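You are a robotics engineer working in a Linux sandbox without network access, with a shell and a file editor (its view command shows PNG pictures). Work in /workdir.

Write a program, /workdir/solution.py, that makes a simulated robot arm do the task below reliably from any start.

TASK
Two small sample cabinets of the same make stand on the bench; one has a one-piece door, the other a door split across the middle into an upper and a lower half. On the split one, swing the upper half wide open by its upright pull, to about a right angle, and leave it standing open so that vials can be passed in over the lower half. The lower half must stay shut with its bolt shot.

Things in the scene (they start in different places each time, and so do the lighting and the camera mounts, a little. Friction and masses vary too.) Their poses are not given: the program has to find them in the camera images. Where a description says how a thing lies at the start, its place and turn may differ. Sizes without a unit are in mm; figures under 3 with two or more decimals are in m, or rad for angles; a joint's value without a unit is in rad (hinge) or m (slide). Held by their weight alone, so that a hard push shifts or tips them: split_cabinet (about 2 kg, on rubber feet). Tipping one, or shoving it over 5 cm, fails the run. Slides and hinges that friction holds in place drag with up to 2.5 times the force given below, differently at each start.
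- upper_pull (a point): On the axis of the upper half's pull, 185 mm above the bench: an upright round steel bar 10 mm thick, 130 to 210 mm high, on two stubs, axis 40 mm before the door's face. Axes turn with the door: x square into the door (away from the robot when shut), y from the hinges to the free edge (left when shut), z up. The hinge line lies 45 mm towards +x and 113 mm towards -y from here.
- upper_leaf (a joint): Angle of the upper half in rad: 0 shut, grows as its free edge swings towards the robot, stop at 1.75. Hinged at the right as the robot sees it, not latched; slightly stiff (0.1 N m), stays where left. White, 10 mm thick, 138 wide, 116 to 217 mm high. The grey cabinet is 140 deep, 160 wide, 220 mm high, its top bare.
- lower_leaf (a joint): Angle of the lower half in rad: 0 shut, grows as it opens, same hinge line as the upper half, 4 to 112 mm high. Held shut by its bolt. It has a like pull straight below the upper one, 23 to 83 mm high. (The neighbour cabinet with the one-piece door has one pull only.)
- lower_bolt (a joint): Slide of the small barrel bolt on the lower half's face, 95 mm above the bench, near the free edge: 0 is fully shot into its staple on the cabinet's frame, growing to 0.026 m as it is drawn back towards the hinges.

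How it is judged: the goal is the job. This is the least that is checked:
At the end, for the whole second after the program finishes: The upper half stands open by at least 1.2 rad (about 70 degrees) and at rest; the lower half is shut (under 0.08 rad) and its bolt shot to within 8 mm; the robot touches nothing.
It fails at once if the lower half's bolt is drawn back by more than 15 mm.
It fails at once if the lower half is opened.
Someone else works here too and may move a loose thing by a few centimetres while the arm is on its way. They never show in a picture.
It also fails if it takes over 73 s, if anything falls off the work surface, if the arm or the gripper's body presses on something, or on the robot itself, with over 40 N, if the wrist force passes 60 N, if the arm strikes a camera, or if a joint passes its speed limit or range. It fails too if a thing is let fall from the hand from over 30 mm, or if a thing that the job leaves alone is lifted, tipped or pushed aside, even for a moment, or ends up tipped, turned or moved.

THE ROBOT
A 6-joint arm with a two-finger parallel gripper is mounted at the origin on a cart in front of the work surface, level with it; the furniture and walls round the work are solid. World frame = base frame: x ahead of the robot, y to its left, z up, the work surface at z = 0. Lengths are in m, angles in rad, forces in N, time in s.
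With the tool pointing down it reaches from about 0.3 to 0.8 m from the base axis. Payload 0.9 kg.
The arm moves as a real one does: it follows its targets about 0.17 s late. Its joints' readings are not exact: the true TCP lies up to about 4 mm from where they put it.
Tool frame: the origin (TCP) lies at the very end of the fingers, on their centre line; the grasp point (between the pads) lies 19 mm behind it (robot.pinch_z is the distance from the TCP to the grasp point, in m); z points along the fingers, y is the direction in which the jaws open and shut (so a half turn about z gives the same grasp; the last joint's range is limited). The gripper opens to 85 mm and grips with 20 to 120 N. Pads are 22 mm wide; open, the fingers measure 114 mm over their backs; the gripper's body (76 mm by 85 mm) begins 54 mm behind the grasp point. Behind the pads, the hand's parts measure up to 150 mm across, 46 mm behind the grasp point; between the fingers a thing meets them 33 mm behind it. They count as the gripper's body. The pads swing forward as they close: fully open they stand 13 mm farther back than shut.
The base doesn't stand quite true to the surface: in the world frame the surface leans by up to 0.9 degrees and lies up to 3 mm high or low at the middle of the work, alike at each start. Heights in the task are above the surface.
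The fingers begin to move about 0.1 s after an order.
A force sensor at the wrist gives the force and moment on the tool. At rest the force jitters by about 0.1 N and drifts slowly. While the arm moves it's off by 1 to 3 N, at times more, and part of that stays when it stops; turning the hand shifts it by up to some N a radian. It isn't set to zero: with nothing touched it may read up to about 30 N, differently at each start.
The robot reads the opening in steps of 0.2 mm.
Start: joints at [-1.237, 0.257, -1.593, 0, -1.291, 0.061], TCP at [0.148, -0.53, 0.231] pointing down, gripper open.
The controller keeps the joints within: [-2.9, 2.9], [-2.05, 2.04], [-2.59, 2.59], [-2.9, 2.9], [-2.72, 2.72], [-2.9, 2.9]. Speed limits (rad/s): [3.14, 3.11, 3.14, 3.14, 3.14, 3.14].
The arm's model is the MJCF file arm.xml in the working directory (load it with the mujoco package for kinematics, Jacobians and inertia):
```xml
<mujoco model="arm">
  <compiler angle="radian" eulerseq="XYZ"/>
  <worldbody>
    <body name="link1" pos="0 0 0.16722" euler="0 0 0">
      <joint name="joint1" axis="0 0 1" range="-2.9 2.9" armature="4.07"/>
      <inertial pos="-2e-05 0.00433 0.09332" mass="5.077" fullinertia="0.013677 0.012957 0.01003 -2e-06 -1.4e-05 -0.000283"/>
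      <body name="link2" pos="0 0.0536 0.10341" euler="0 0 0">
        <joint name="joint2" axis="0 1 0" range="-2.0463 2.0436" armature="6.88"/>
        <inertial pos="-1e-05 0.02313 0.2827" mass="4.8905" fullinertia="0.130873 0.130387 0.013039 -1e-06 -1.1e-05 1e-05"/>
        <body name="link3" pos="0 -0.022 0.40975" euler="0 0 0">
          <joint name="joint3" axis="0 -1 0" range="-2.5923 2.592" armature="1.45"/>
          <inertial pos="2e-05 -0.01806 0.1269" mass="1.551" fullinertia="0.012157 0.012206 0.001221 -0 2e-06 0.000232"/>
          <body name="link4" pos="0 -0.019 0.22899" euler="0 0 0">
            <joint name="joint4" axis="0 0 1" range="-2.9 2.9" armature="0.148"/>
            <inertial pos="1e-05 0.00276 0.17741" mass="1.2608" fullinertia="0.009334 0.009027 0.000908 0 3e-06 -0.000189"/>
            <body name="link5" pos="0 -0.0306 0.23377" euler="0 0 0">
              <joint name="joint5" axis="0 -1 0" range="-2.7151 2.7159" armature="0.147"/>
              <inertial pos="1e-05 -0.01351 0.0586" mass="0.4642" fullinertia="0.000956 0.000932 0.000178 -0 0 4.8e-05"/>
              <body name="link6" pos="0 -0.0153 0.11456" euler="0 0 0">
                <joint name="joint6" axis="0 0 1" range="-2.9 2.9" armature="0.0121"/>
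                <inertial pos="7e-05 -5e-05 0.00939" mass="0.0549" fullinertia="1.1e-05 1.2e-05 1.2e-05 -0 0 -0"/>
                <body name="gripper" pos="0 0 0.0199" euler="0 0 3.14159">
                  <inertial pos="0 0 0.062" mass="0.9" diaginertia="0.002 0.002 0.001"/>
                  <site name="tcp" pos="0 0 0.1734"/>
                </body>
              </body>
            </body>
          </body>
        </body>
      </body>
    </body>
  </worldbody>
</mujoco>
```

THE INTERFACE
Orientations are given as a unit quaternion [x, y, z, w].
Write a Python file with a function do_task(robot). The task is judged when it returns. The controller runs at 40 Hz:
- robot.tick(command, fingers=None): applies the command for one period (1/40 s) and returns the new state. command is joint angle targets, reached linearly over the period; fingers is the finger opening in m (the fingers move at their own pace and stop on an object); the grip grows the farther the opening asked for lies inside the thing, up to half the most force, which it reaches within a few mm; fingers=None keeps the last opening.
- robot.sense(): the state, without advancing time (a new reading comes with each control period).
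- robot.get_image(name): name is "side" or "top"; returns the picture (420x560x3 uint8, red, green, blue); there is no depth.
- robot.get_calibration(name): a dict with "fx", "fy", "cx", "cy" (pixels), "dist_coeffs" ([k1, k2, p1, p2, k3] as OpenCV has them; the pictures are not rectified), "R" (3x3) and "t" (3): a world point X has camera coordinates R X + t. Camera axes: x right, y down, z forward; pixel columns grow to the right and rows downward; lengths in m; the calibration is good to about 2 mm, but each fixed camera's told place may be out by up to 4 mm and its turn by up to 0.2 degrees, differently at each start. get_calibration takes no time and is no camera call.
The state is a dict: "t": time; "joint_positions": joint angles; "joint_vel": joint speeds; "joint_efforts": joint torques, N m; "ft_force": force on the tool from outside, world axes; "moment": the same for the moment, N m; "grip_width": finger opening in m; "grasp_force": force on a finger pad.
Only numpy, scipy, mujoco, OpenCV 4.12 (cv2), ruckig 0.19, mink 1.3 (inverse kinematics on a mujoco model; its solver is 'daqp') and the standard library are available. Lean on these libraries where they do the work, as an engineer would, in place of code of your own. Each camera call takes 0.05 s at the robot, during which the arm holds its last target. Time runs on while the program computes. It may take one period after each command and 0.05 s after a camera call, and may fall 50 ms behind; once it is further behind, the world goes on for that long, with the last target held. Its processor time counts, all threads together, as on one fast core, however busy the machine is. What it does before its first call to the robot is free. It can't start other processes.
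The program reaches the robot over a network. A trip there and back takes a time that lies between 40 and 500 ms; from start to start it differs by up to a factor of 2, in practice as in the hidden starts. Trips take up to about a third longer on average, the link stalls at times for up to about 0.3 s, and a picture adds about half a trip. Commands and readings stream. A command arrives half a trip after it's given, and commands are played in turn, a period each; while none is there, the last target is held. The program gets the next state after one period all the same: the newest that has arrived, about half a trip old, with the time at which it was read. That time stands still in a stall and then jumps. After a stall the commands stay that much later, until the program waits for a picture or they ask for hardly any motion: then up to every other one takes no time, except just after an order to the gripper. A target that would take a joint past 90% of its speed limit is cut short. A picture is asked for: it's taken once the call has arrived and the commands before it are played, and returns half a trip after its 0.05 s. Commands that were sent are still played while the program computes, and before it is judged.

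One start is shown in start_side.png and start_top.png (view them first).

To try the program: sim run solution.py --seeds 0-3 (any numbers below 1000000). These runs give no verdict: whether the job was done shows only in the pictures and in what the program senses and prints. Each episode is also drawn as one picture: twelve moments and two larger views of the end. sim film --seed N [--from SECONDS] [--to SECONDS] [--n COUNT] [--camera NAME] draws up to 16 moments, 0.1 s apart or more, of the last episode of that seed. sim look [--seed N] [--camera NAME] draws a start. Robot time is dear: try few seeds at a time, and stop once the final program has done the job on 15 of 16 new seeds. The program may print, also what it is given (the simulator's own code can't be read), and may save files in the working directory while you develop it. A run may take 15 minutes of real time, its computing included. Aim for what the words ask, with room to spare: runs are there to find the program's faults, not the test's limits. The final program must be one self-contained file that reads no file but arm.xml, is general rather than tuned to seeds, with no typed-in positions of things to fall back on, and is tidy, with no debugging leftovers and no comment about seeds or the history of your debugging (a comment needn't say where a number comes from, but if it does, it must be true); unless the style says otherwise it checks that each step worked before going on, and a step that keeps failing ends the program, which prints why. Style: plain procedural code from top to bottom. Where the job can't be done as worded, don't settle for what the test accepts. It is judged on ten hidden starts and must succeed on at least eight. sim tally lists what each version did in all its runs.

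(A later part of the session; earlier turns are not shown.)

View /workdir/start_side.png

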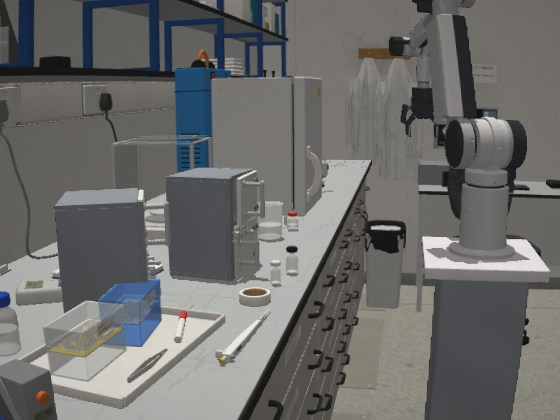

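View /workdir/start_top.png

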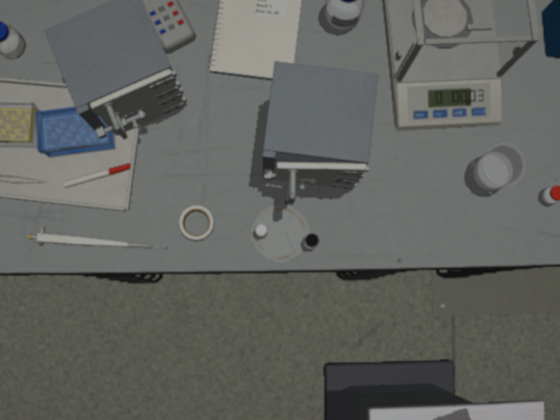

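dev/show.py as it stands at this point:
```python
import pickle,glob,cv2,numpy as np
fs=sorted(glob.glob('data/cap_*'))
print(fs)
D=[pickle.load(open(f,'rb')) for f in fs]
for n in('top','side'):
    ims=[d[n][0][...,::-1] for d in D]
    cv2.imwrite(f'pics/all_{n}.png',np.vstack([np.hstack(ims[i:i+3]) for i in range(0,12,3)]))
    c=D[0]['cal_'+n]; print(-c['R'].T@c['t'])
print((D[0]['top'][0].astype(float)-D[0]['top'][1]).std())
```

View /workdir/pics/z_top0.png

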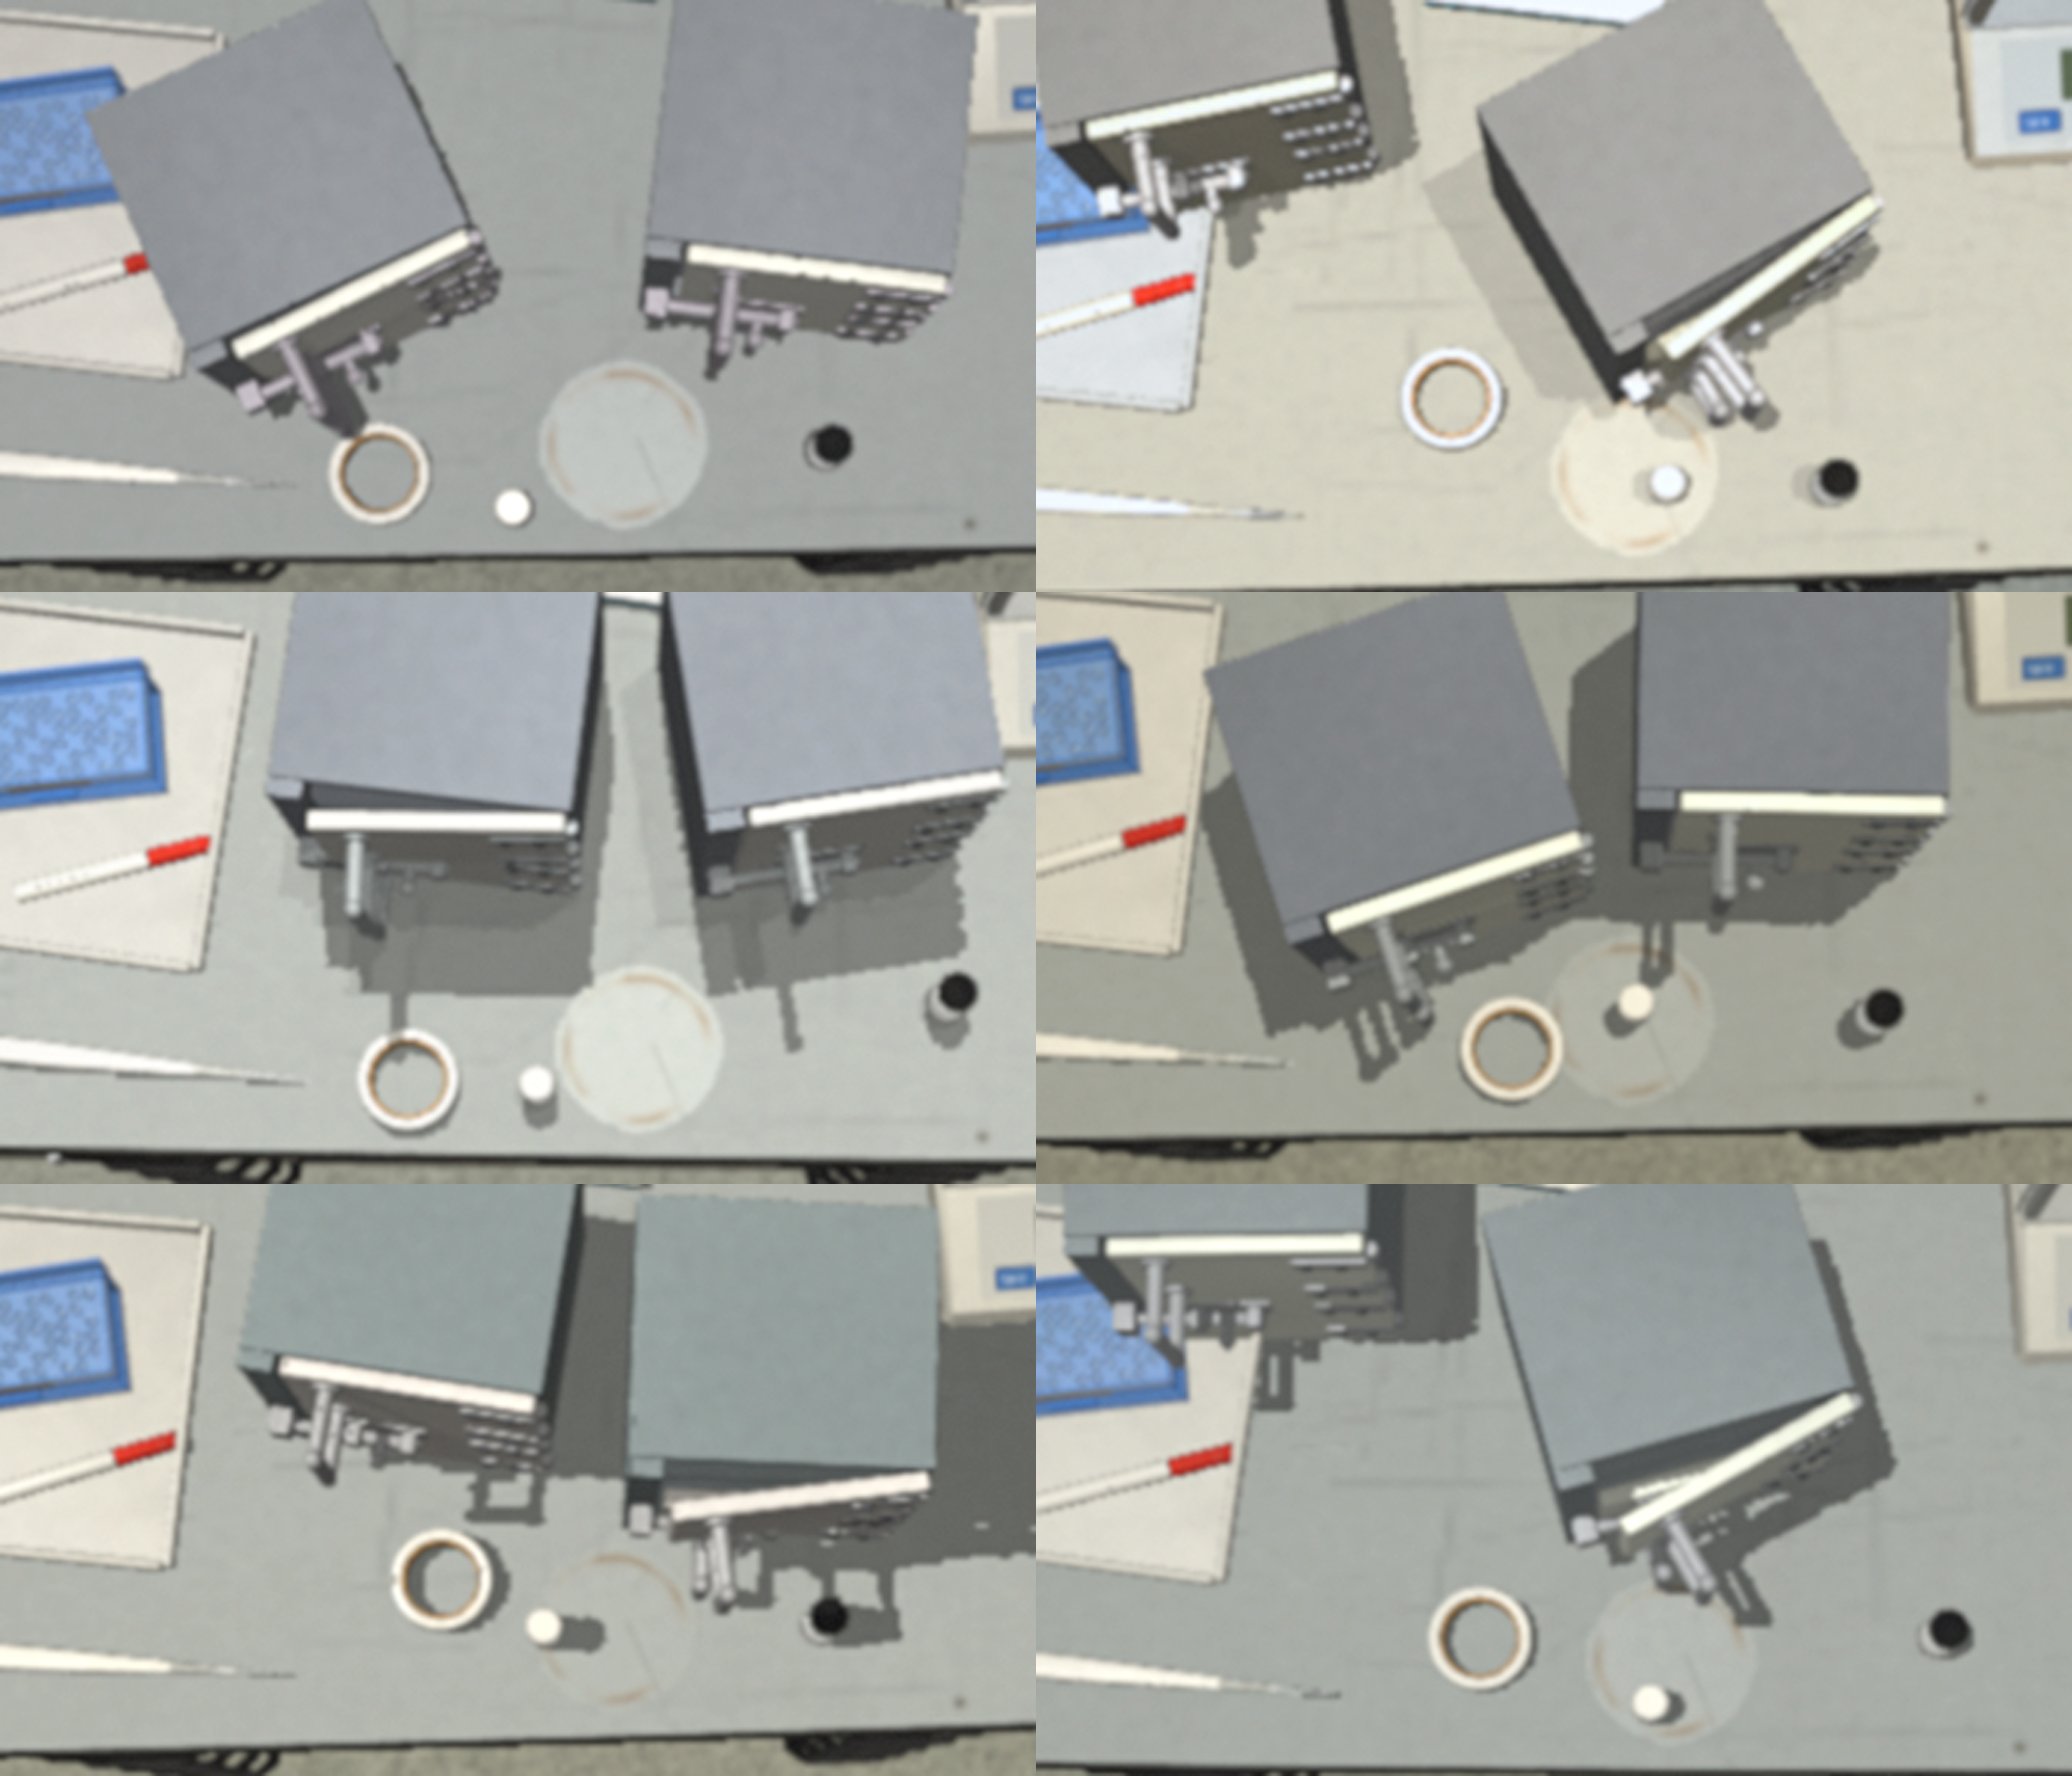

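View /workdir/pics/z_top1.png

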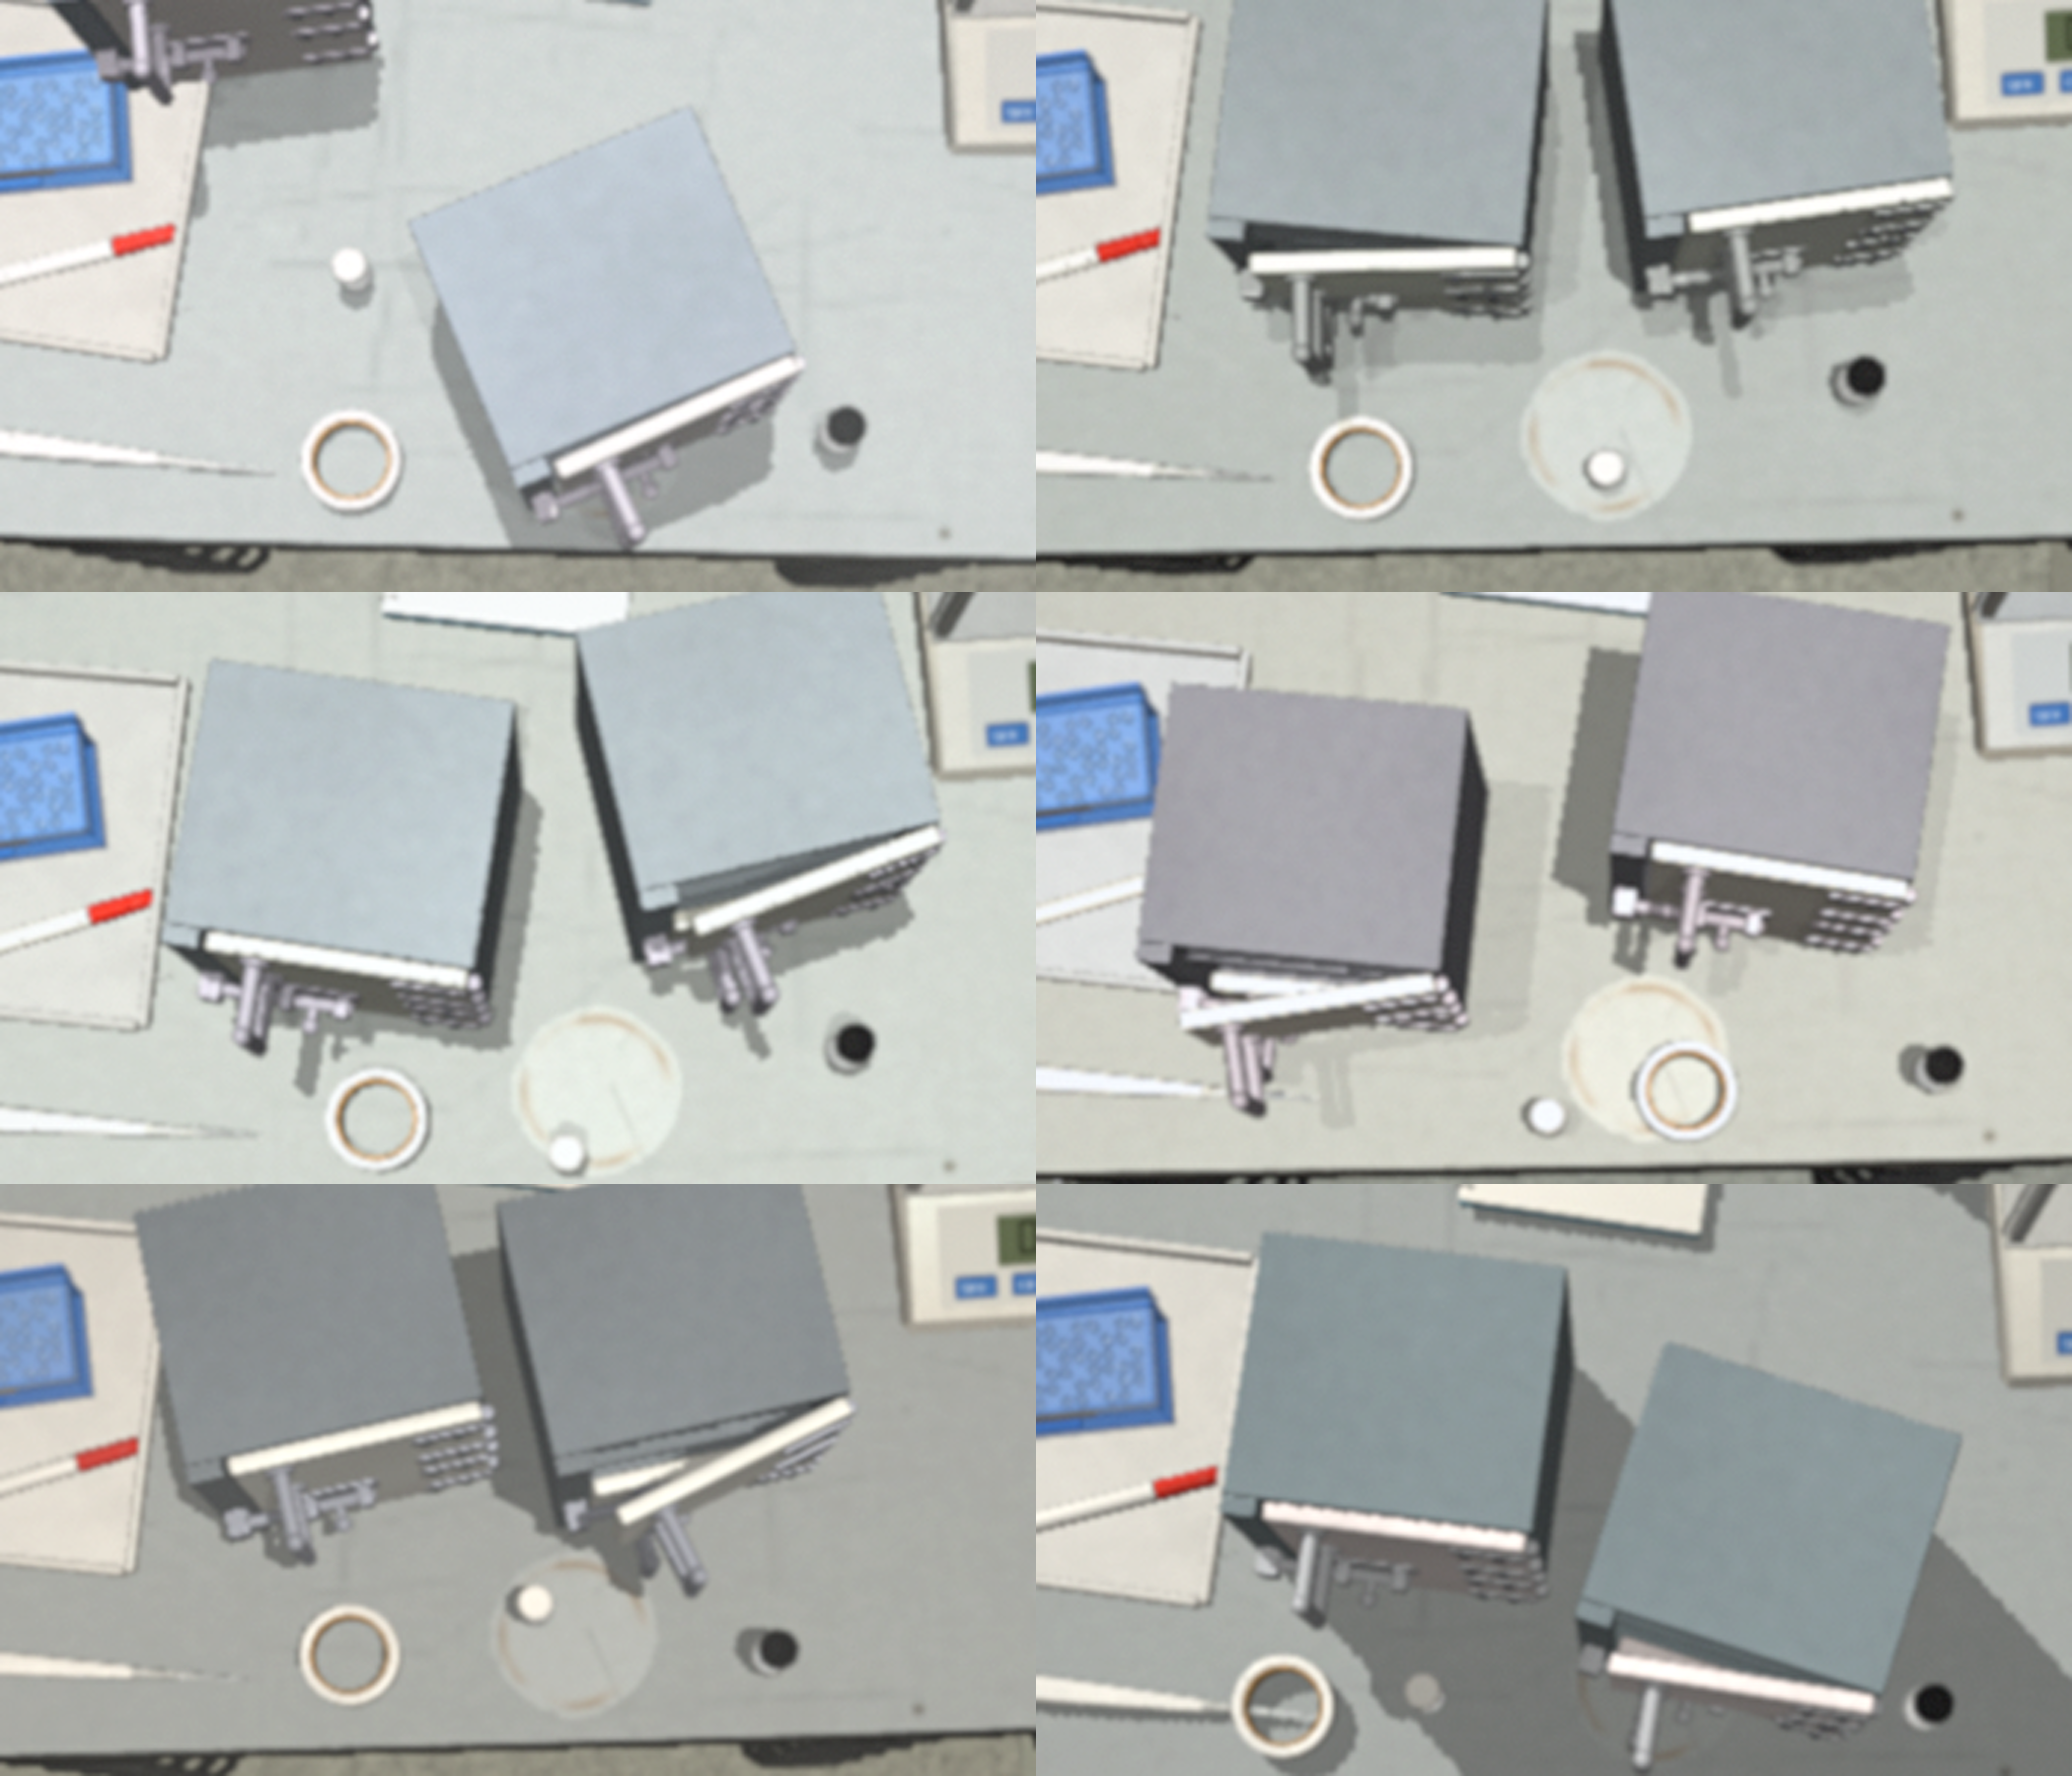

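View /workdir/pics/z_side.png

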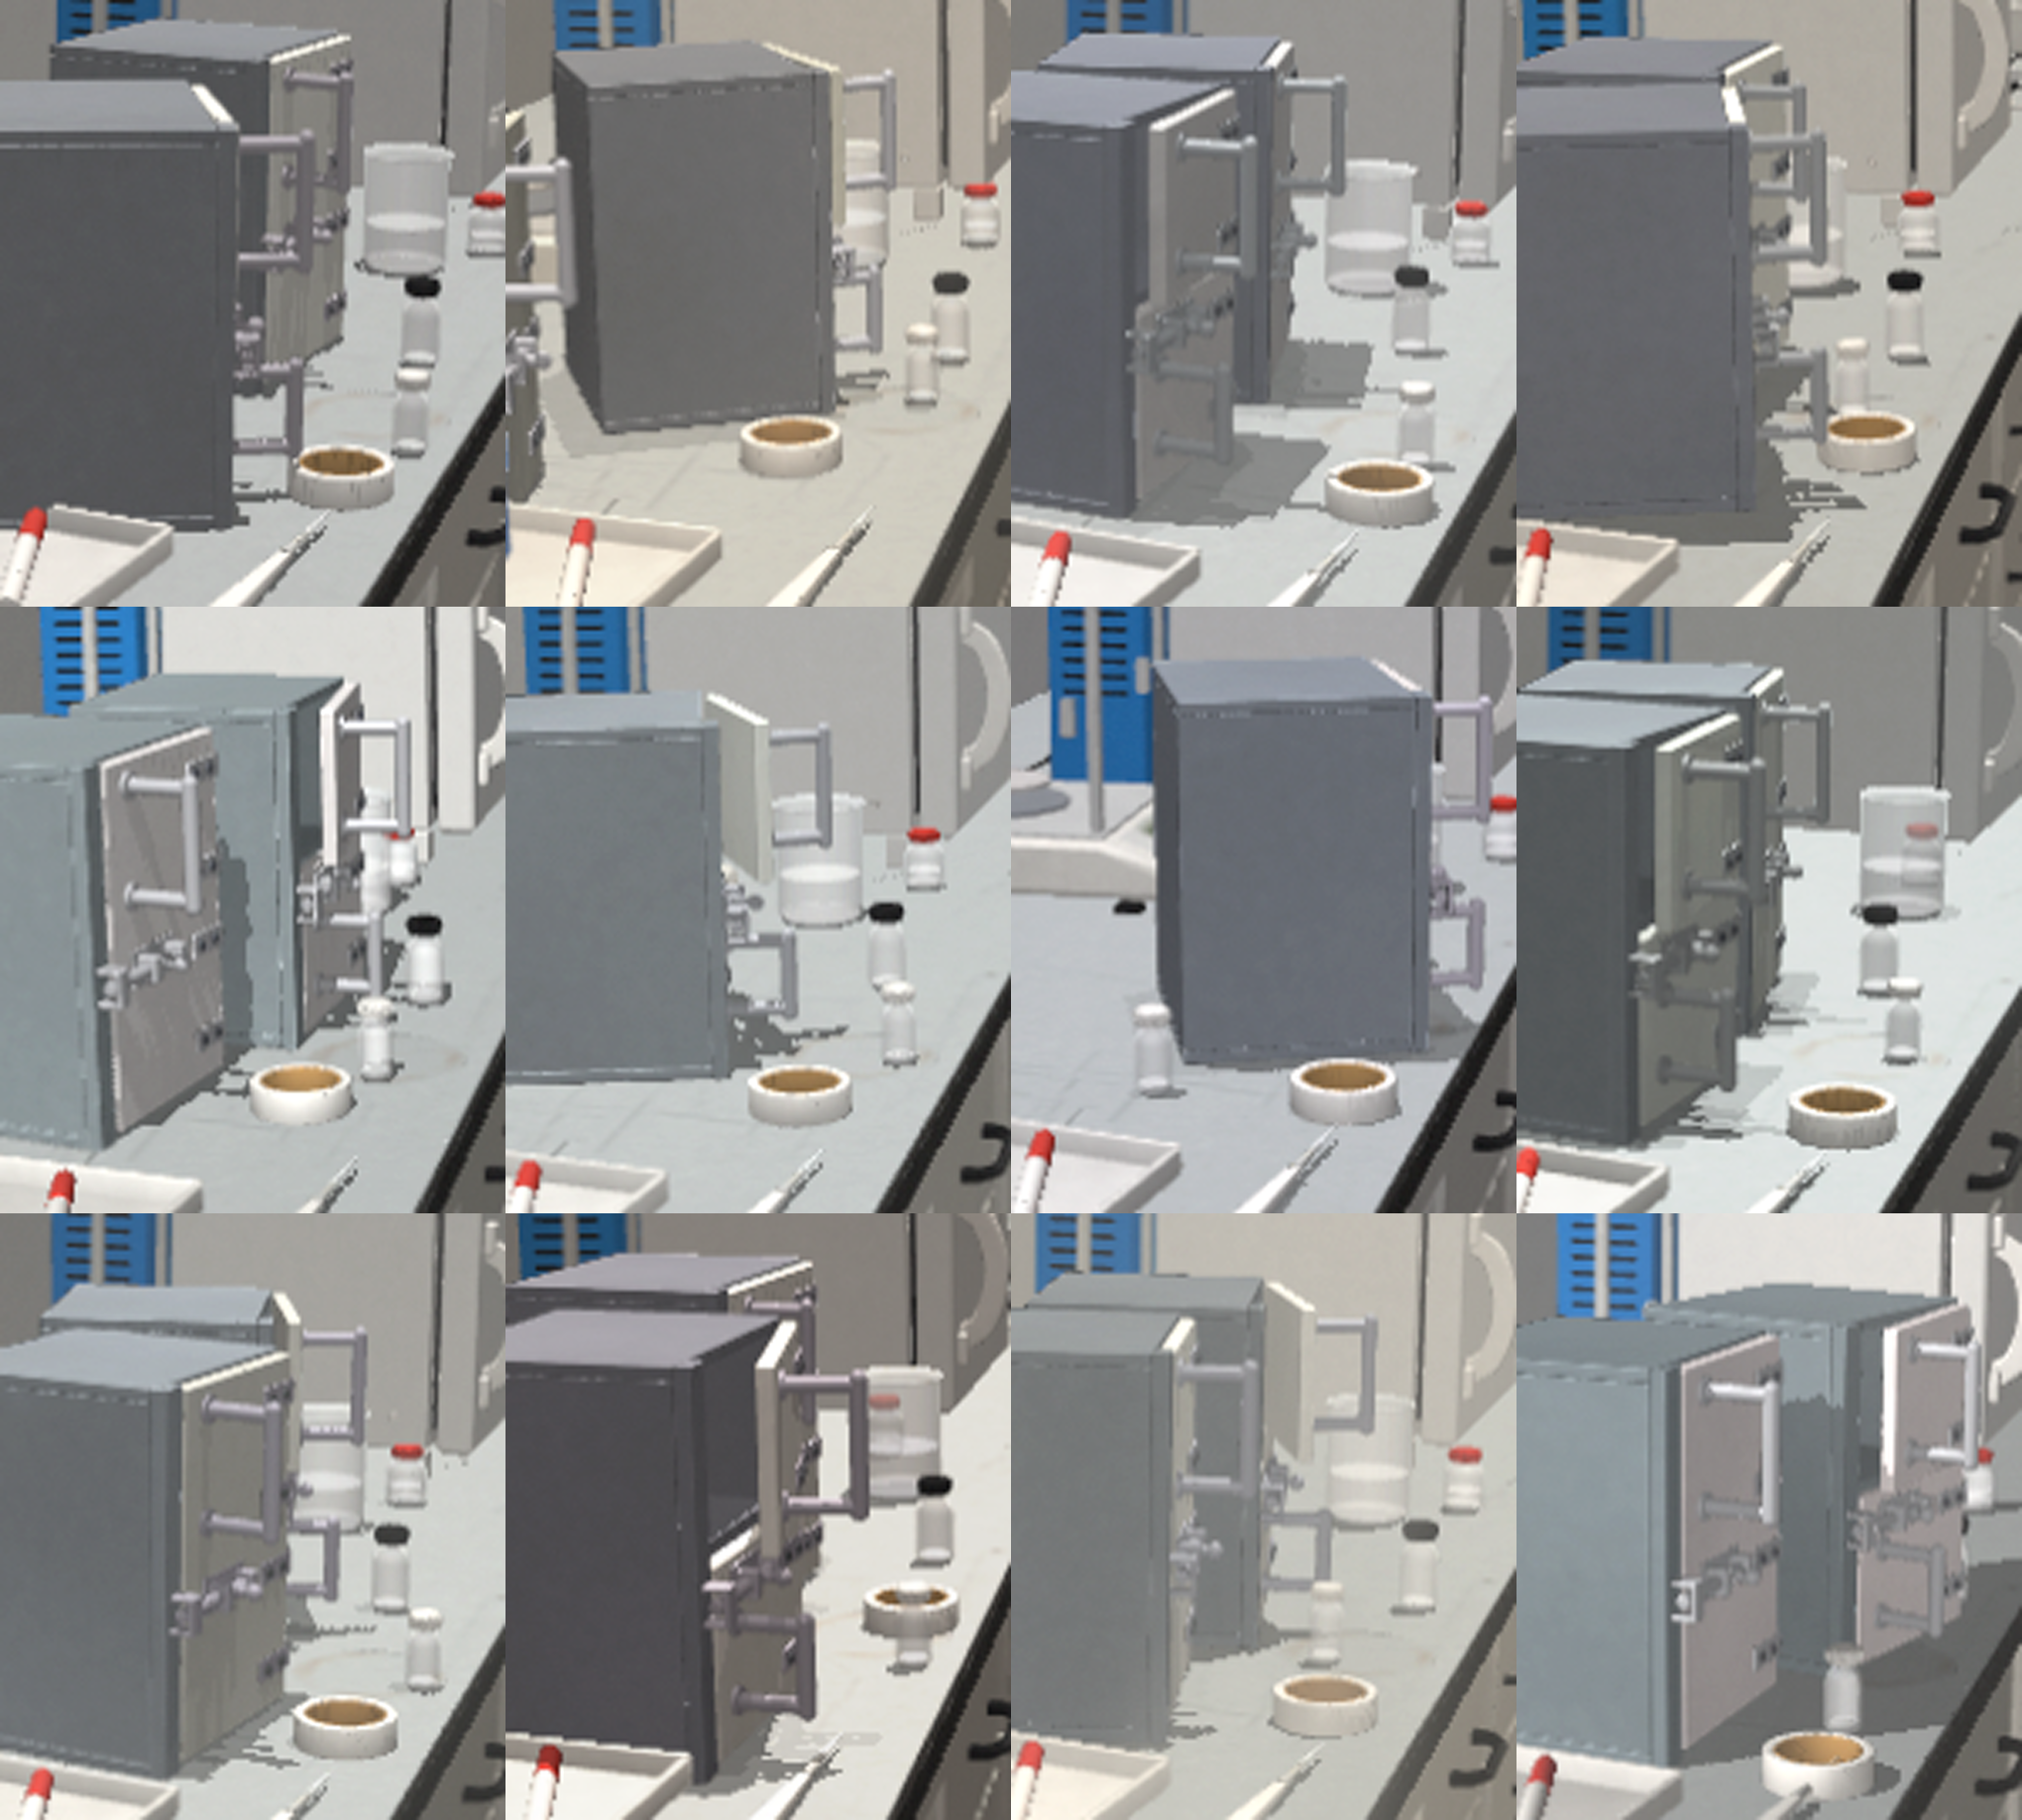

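```bash
cd /workdir; cat > dev/p0.py <<'E'
import pickle,glob,cv2,numpy as np,time
from scipy.optimize import minimize
from scipy.ndimage import map_coordinates
fs=sorted(glob.glob('data/cap_*'))
D=[pickle.load(open(f,'rb')) for f in fs]
def project(c,P):
    p=P@c['R'].T+c['t']; u=p[...,:2]/p[...,2:]; r2=(u**2).sum(-1,keepdims=True)
    u=u*(1+c['dist_coeffs'][0]*r2)
    return u*[c['fx'],c['fy']]+[c['cx'],c['cy']]
def patch(im,c,o,a,xs,ys,z=0.217):
    X,Y=np.meshgrid(xs,ys,indexing='ij')
    P=np.stack([o[0]+X*np.cos(a)-Y*np.sin(a),o[1]+X*np.sin(a)+Y*np.cos(a),0*X+z],-1)
    u=project(c,P).astype(np.float32)
    return cv2.remap(im,u[...,0],u[...,1],cv2.INTER_CUBIC,borderMode=cv2.BORDER_REPLICATE)
out=[]
for d in D:
    im=d['top'][0].astype(np.float32);c=d['cal_top'];g=np.log(im.mean(2)+5)
    xs=np.arange(-.3,.3,.002);cand=[]
    for a in np.arange(-.5,1,.04):
        p=patch(g,c,(.55,.35),a,xs,xs)
        m=cv2.blur(p,(5,3)); s=np.minimum(m-np.roll(m,5,0),m-np.roll(m,-5,0))
        s=cv2.blur(np.clip(s,-.3,.3),(69,1))
        for k in range(4):
            i,j=np.unravel_index(s.argmax(),s.shape); cand.append((s[i,j],.55+xs[i]*np.cos(a)-xs[j]*np.sin(a),.35+xs[i]*np.sin(a)+xs[j]*np.cos(a),a)); s[max(i-10,0):i+10,max(j-40,0):j+40]=-1
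    cand.sort(reverse=True);keep=[]
    for q in cand:
        if all(np.hypot(q[1]-k[1],q[2]-k[2])>.07 for k in keep): keep.append(q)
    print(np.round(keep[:4],3).tolist())
    for q in keep[:2]:
        def f(v):
            p=patch(g,c,v[:2],v[2],np.array([-.007,-.003,.003,.007]),np.linspace(-.06,.06,40))
            e=patch(g,c,v[:2],v[2],np.array([-.002,.002]),np.array([.067,.071]))
            return -((p[1]-p[0]+p[2]-p[3]).mean()+(e[:,0]-e[:,1]).mean())
        v=np.array(q[1:]);r=minimize(f,v,method='Nelder-Mead',options=dict(initial_simplex=v+np.vstack([np.zeros(3),np.diag([.002,.003,.02])]),xatol=1e-5))
        p=patch(im,c,r.x[:2],r.x[2],np.arange(.17,-.07,-.00025),np.arange(.12,-.1,-.00025))
        out.append(p/np.percentile(p,99)*255)
out=np.array(out)
cv2.imwrite('pics/al.png',np.vstack([np.hstack([cv2.resize(o[...,::-1],None,fx=.33,fy=.33) for o in out[i:i+6]]) for i in range(0,24,6)]))
m=np.median(out,0).clip(0,255).astype(np.uint8)[...,::-1].copy()
for k in range(0,960,40): m[k,:12]=(0,0,255); m[-12:,min(k,879)]=(0,0,255)
m[680,:30]=(0,255,0); m[-30:,480]=(0,255,0)
cv2.imwrite('pics/med.png',m)
g=m.mean(2)
def ex(v,ax):
    dv=np.abs(np.gradient(v)); return [(round(ax[i]*1000,1),round(np.gradient(v)[i],1)) for i in range(13,len(v)-35) if dv[i]>.4 and dv[i]==dv[i-6:i+7].max()]
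X=np.arange(.17,-.07,-.00025);Y=np.arange(.12,-.1,-.00025)
print('along strip',ex(g[672:688].mean(0),Y));print('stub',ex(g[760:800].mean(0),Y));print('top y',ex(g[400:600].mean(0),Y));print('top x',ex(g[:,450:600].mean(1),X));print('post x',ex(g[:,140:170].mean(1),X))
E
python dev/p0.py
```

View /workdir/pics/al.png

View /workdir/pics/med.png

```text
[[0.3, 0.441, 0.654, -0.14], [0.299, 0.525, 0.444, 0.42], [0.294, 0.534, 0.205, -0.14], [0.216, 0.432, 0.573, -0.14]]
[[0.299, 0.639, 0.521, 0.18], [0.29, 0.537, 0.241, 0.58], [0.213, 0.436, 0.661, -0.1], [0.195, 0.608, 0.059, 0.02]]
[[0.3, 0.561, 0.416, -0.02], [0.291, 0.578, 0.186, 0.18], [0.27, 0.442, 0.66, -0.1], [0.229, 0.612, 0.049, -0.02]]
[[0.3, 0.441, 0.662, -0.14], [0.299, 0.513, 0.401, 0.3], [0.297, 0.551, 0.22, -0.02], [0.235, 0.61, 0.053, 0.06]]
[[0.3, 0.444, 0.656, -0.14], [0.297, 0.509, 0.213, 0.1], [0.293, 0.574, 0.412, -0.22], [0.228, 0.612, 0.049, -0.02]]
[[0.3, 0.441, 0.643, -0.06], [0.299, 0.662, 0.536, -0.02], [0.292, 0.546, 0.282, 0.5], [0.202, 0.435, 0.565, -0.1]]
[[0.299, 0.689, 0.513, 0.14], [0.278, 0.457, 0.268, 0.46], [0.184, 0.44, 0.655, -0.1], [0.178, 0.612, 0.051, -0.02]]
[[0.3, 0.535, 0.422, -0.02], [0.288, 0.563, 0.2, 0.14], [0.274, 0.442, 0.66, -0.1], [0.232, 0.614, 0.051, 0.02]]
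[[0.298, 0.543, 0.203, 0.3], [0.236, 0.509, 0.439, -0.18], [0.188, 0.608, 0.057, 0.02], [0.186, 0.438, 0.661, -0.1]]
[[0.294, 0.535, 0.237, -0.18], [0.224, 0.472, 0.484, 0.14], [0.211, 0.608, 0.059, 0.02], [0.195, 0.436, 0.655, -0.06]]
[[0.3, 0.438, 0.637, -0.1], [0.297, 0.549, 0.423, 0.18], [0.296, 0.531, 0.227, 0.46], [0.216, 0.61, 0.057, 0.02]]
[[0.3, 0.434, 0.647, -0.14], [0.299, 0.436, 0.269, -0.14], [0.295, 0.514, 0.442, -0.14], [0.224, 0.604, 0.049, -0.02]]
along strip [(np.float64(115.0), np.float64(-0.8)), (np.float64(112.5), np.float64(2.8)), (np.float64(110.0), np.float64(0.4)), (np.float64(107.0), np.float64(0.6)), (np.float64(97.7), np.float64(-0.4)), (np.float64(94.2), np.float64(-1.3)), (np.float64(91.7), np.float64(2.0)), (np.float64(89.5), np.float64(0.8)), (np.float64(80.0), np.float64(-0.9)), (np.float64(73.2), np.float64(-7.1)), (np.float64(69.5), np.float64(10.9)), (np.float64(-65.5), np.float64(-6.2)), (np.float64(-71.8), np.float64(-3.6)), (np.float64(-83.3), np.float64(2.9))]
stub [(np.float64(110.0), np.float64(0.5)), (np.float64(79.5), np.float64(-0.5)), (np.float64(73.7), np.float64(-0.6)), (np.float64(65.5), np.float64(-2.4)), (np.float64(61.7), np.float64(-1.1)), (np.float64(59.5), np.float64(1.0)), (np.float64(53.2), np.float64(0.6)), (np.float64(49.2), np.float64(3.9)), (np.float64(45.2), np.float64(2.1)), (np.float64(43.0), np.float64(-2.0)), (np.float64(39.7), np.float64(-4.2)), (np.float64(32.2), np.float64(-1.2)), (np.float64(27.5), np.float64(-2.0)), (np.float64(24.5), np.float64(1.0)), (np.float64(21.0), np.float64(-1.1)), (np.float64(18.2), np.float64(-0.8)), (np.float64(15.0), np.float64(1.5)), (np.float64(8.5), np.float64(0.5)), (np.float64(6.2), np.float64(0.7)), (np.float64(4.2), np.float64(-0.5)), (np.float64(-1.8), np.float64(-1.4)), (np.float64(-4.0), np.float64(-0.8)), (np.float64(-6.3), np.float64(1.3)), (np.float64(-12.0), np.float64(-0.4)), (np.float64(-27.8), np.float64(-0.8)), (np.float64(-33.0), np.float64(0.6)), (np.float64(-38.5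), np.float64(0.8)), (np.float64(-41.3), np.float64(0.8)), (np.float64(-46.5), np.float64(1.6)), (np.float64(-51.3), np.float64(1.8)), (np.float64(-58.3), np.float64(0.9)), (np.float64(-66.0), np.float64(1.0)), (np.float64(-70.3), np.float64(-1.4)), (np.float64(-74.0), np.float64(0.9)), (np.float64(-82.8), np.float64(0.5))]
top y [(np.float64(103.5), np.float64(-0.5)), (np.float64(98.7), np.float64(-0.4)), (np.float64(92.2), np.float64(-0.5)), (np.float64(89.5), np.float64(0.6)), (np.float64(-67.0), np.float64(-1.1)), (np.float64(-72.8), np.float64(-0.8)), (np.float64(-75.0), np.float64(0.6)), (np.float64(-81.5), np.float64(0.6)), (np.float64(-85.8), np.float64(-1.5)), (np.float64(-89.0), np.float64(1.1))]
top x [(np.float64(148.0), np.float64(-0.8)), (np.float64(52.7), np.float64(-1.0)), (np.float64(50.0), np.float64(0.6)), (np.float64(8.0), np.float64(-3.2)), (np.float64(4.7), np.float64(9.9)), (np.float64(-4.8), np.float64(-10.8)), (np.float64(-15.0), np.float64(1.3)), (np.float64(-17.8), np.float64(0.6)), (np.float64(-21.0), np.float64(1.3)), (np.float64(-24.0), np.float64(0.9)), (np.float64(-26.5), np.float64(0.9)), (np.float64(-28.8), np.float64(0.6)), (np.float64(-31.3), np.float64(0.8)), (np.float64(-33.3), np.float64(1.0)), (np.float64(-37.5), np.float64(1.7)), (np.float64(-47.5), np.float64(-2.5)), (np.float64(-52.5), np.float64(1.3)), (np.float64(-56.8), np.float64(-0.4)), (np.float64(-60.0), np.float64(0.5))]
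post x [(np.float64(164.8), np.float64(0.6)), (np.float64(147.5), np.float64(-1.5)), (np.float64(143.5), np.float64(1.1)), (np.float64(140.5), np.float64(-0.7)), (np.float64(137.5), np.float64(0.9)), (np.float64(109.7), np.float64(0.8)), (np.float64(109.5), np.float64(0.8)), (np.float64(83.0), np.float64(-0.4)), (np.float64(56.5), np.float64(-1.7)), (np.float64(53.5), np.float64(0.9)), (np.float64(33.2), np.float64(-0.4)), (np.float64(27.0), np.float64(0.5)), (np.float64(20.5), np.float64(0.7)), (np.float64(13.7), np.float64(-0.8)), (np.float64(8.2), np.float64(-1.7)), (np.float64(5.0), np.float64(2.3)), (np.float64(-4.0), np.float64(-4.5)), (np.float64(-7.8), np.float64(4.5)), (np.float64(-12.3), np.float64(0.6)), (np.float64(-15.0), np.float64(-2.8)), (np.float64(-18.0), np.float64(0.9)), (np.float64(-21.8), np.float64(0.4)), (np.float64(-23.5), np.float64(0.4)), (np.float64(-30.3), np.float64(0.5)), (np.float64(-35.3), np.float64(-0.8)), (np.float64(-54.8), np.float64(-1.3)), (np.float64(-57.0), np.float64(1.9))]
[ WARN:0@9.303] global loadsave.cpp:1063 imwrite_ Unsupported depth image for selected encoder is fallbacked to CV_8U.
```

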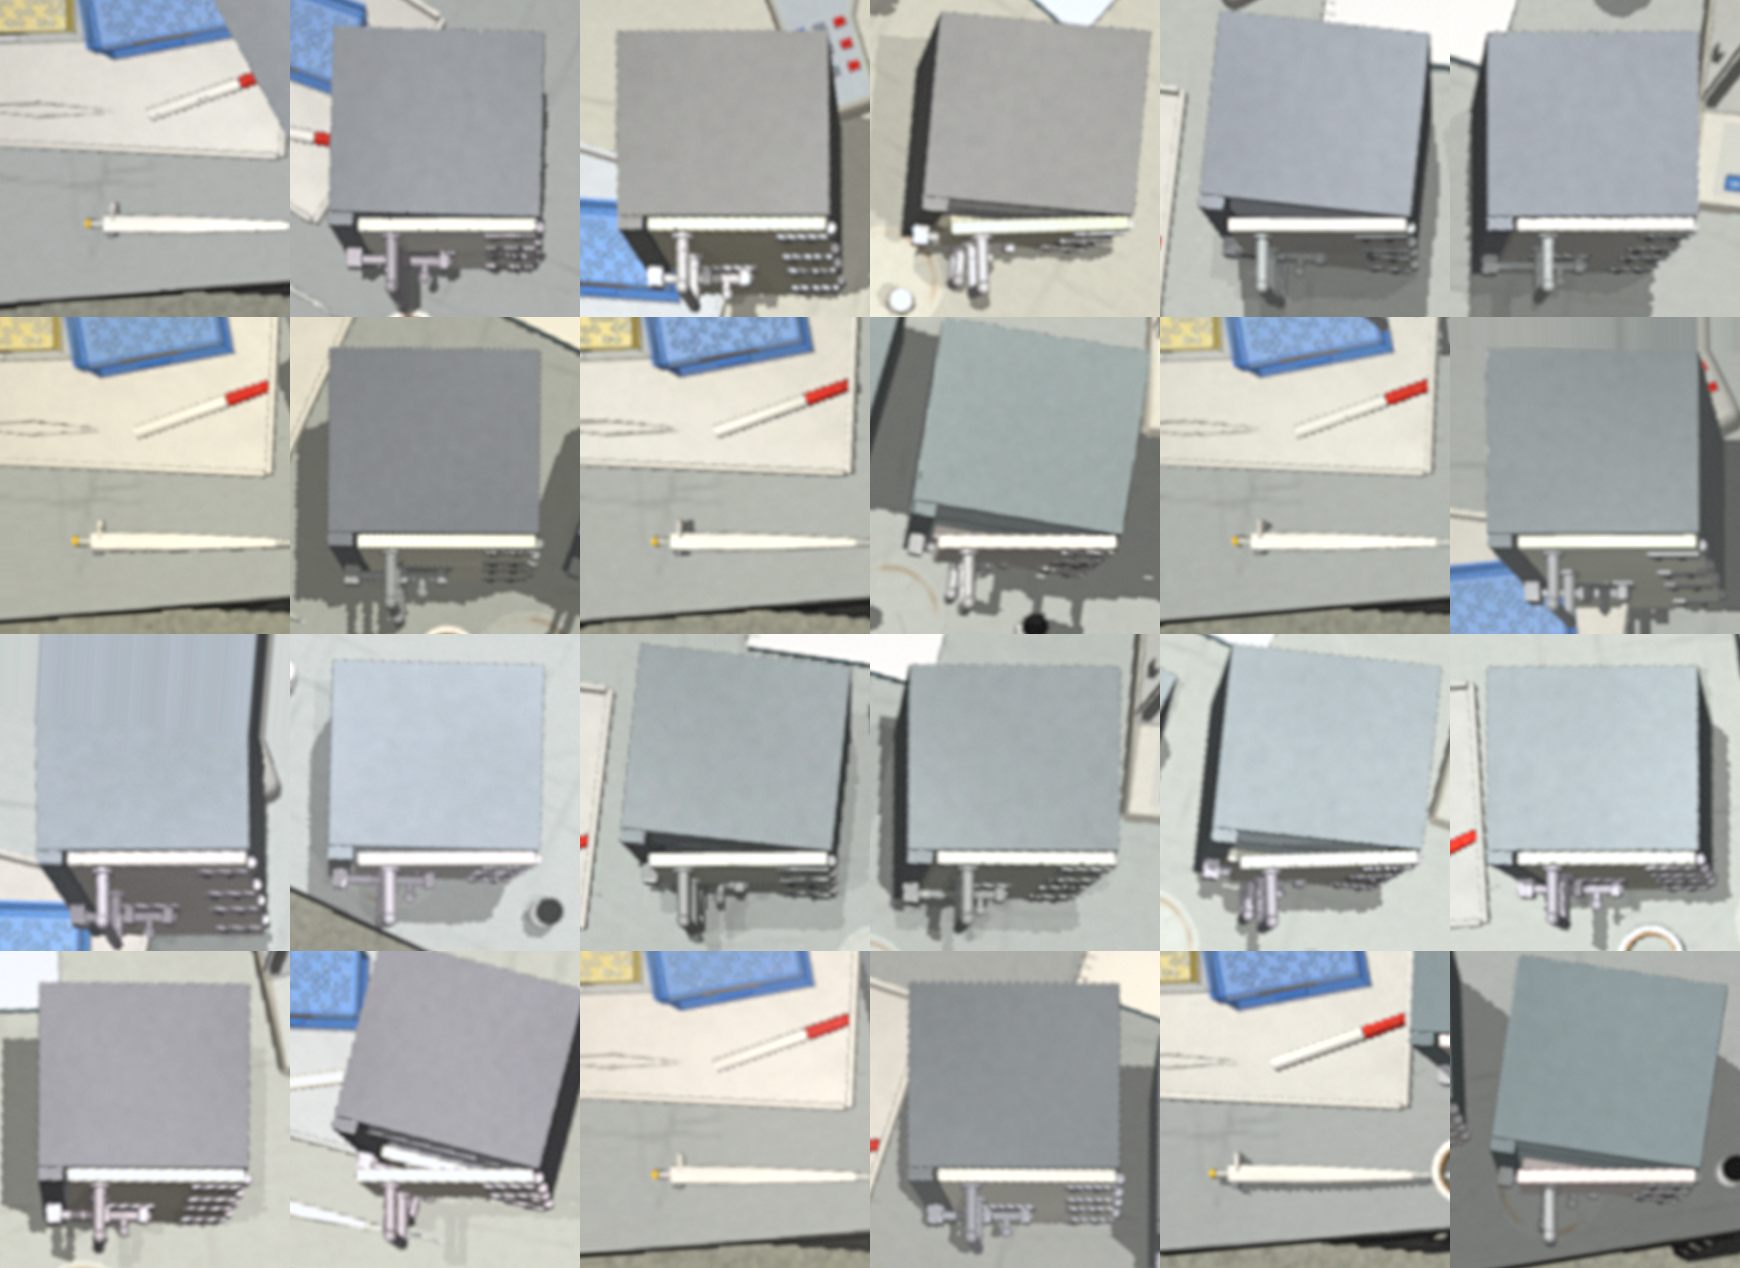

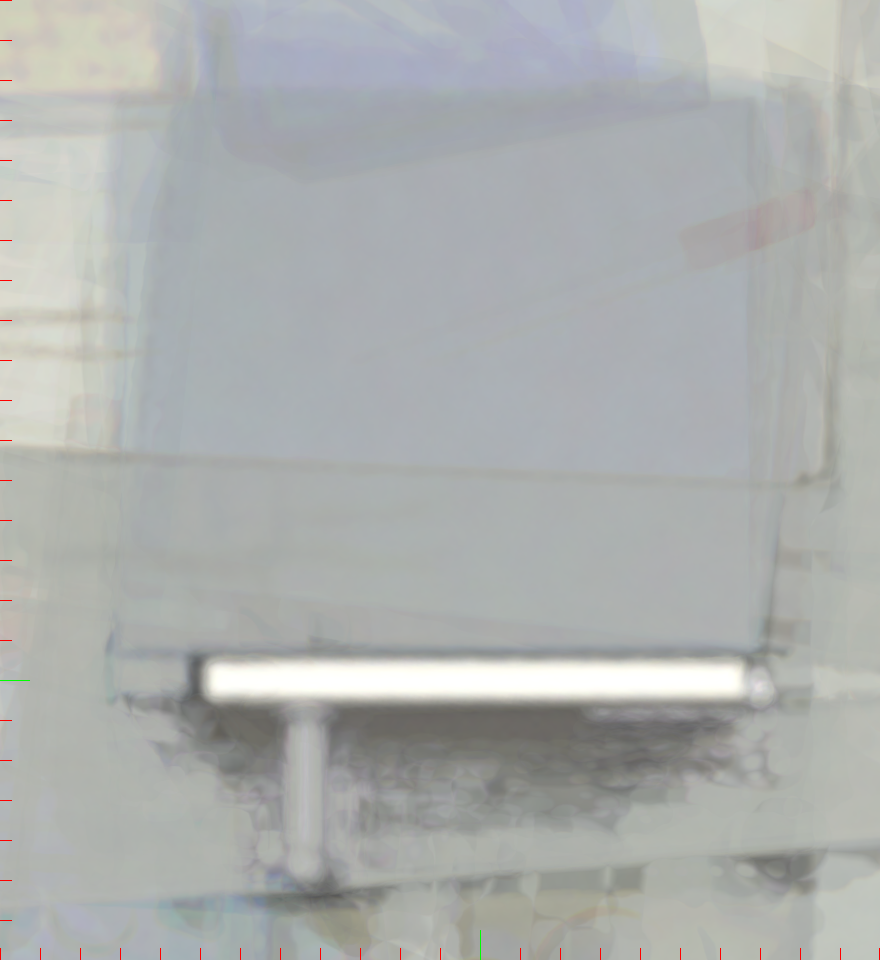

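```bash
cd /workdir; mkdir -p looks; time (for s in 1 2 3 $(seq 100 179); do for c in top side; do p=$(sim look --seed $s --camera $c | sed 's/picture: //'); mv $p looks/${s}_$c.png; done; done); ls looks | wc -l; python -c "
import cv2,pickle,numpy as np
d=pickle.load(open('data/cap_1_328409.pkl','rb'))
for c in('top','side'):
  a=cv2.imread(f'looks/1_{c}.png')[...,::-1];print(a.shape,(a.astype(float)-d[c][0]).std())"
```

```text
166
(420, 560, 3) 0.7140885616768837
(420, 560, 3) 0.9216588791093895

real	8m55.907s
user	0m7.279s
sys	0m2.007s
```

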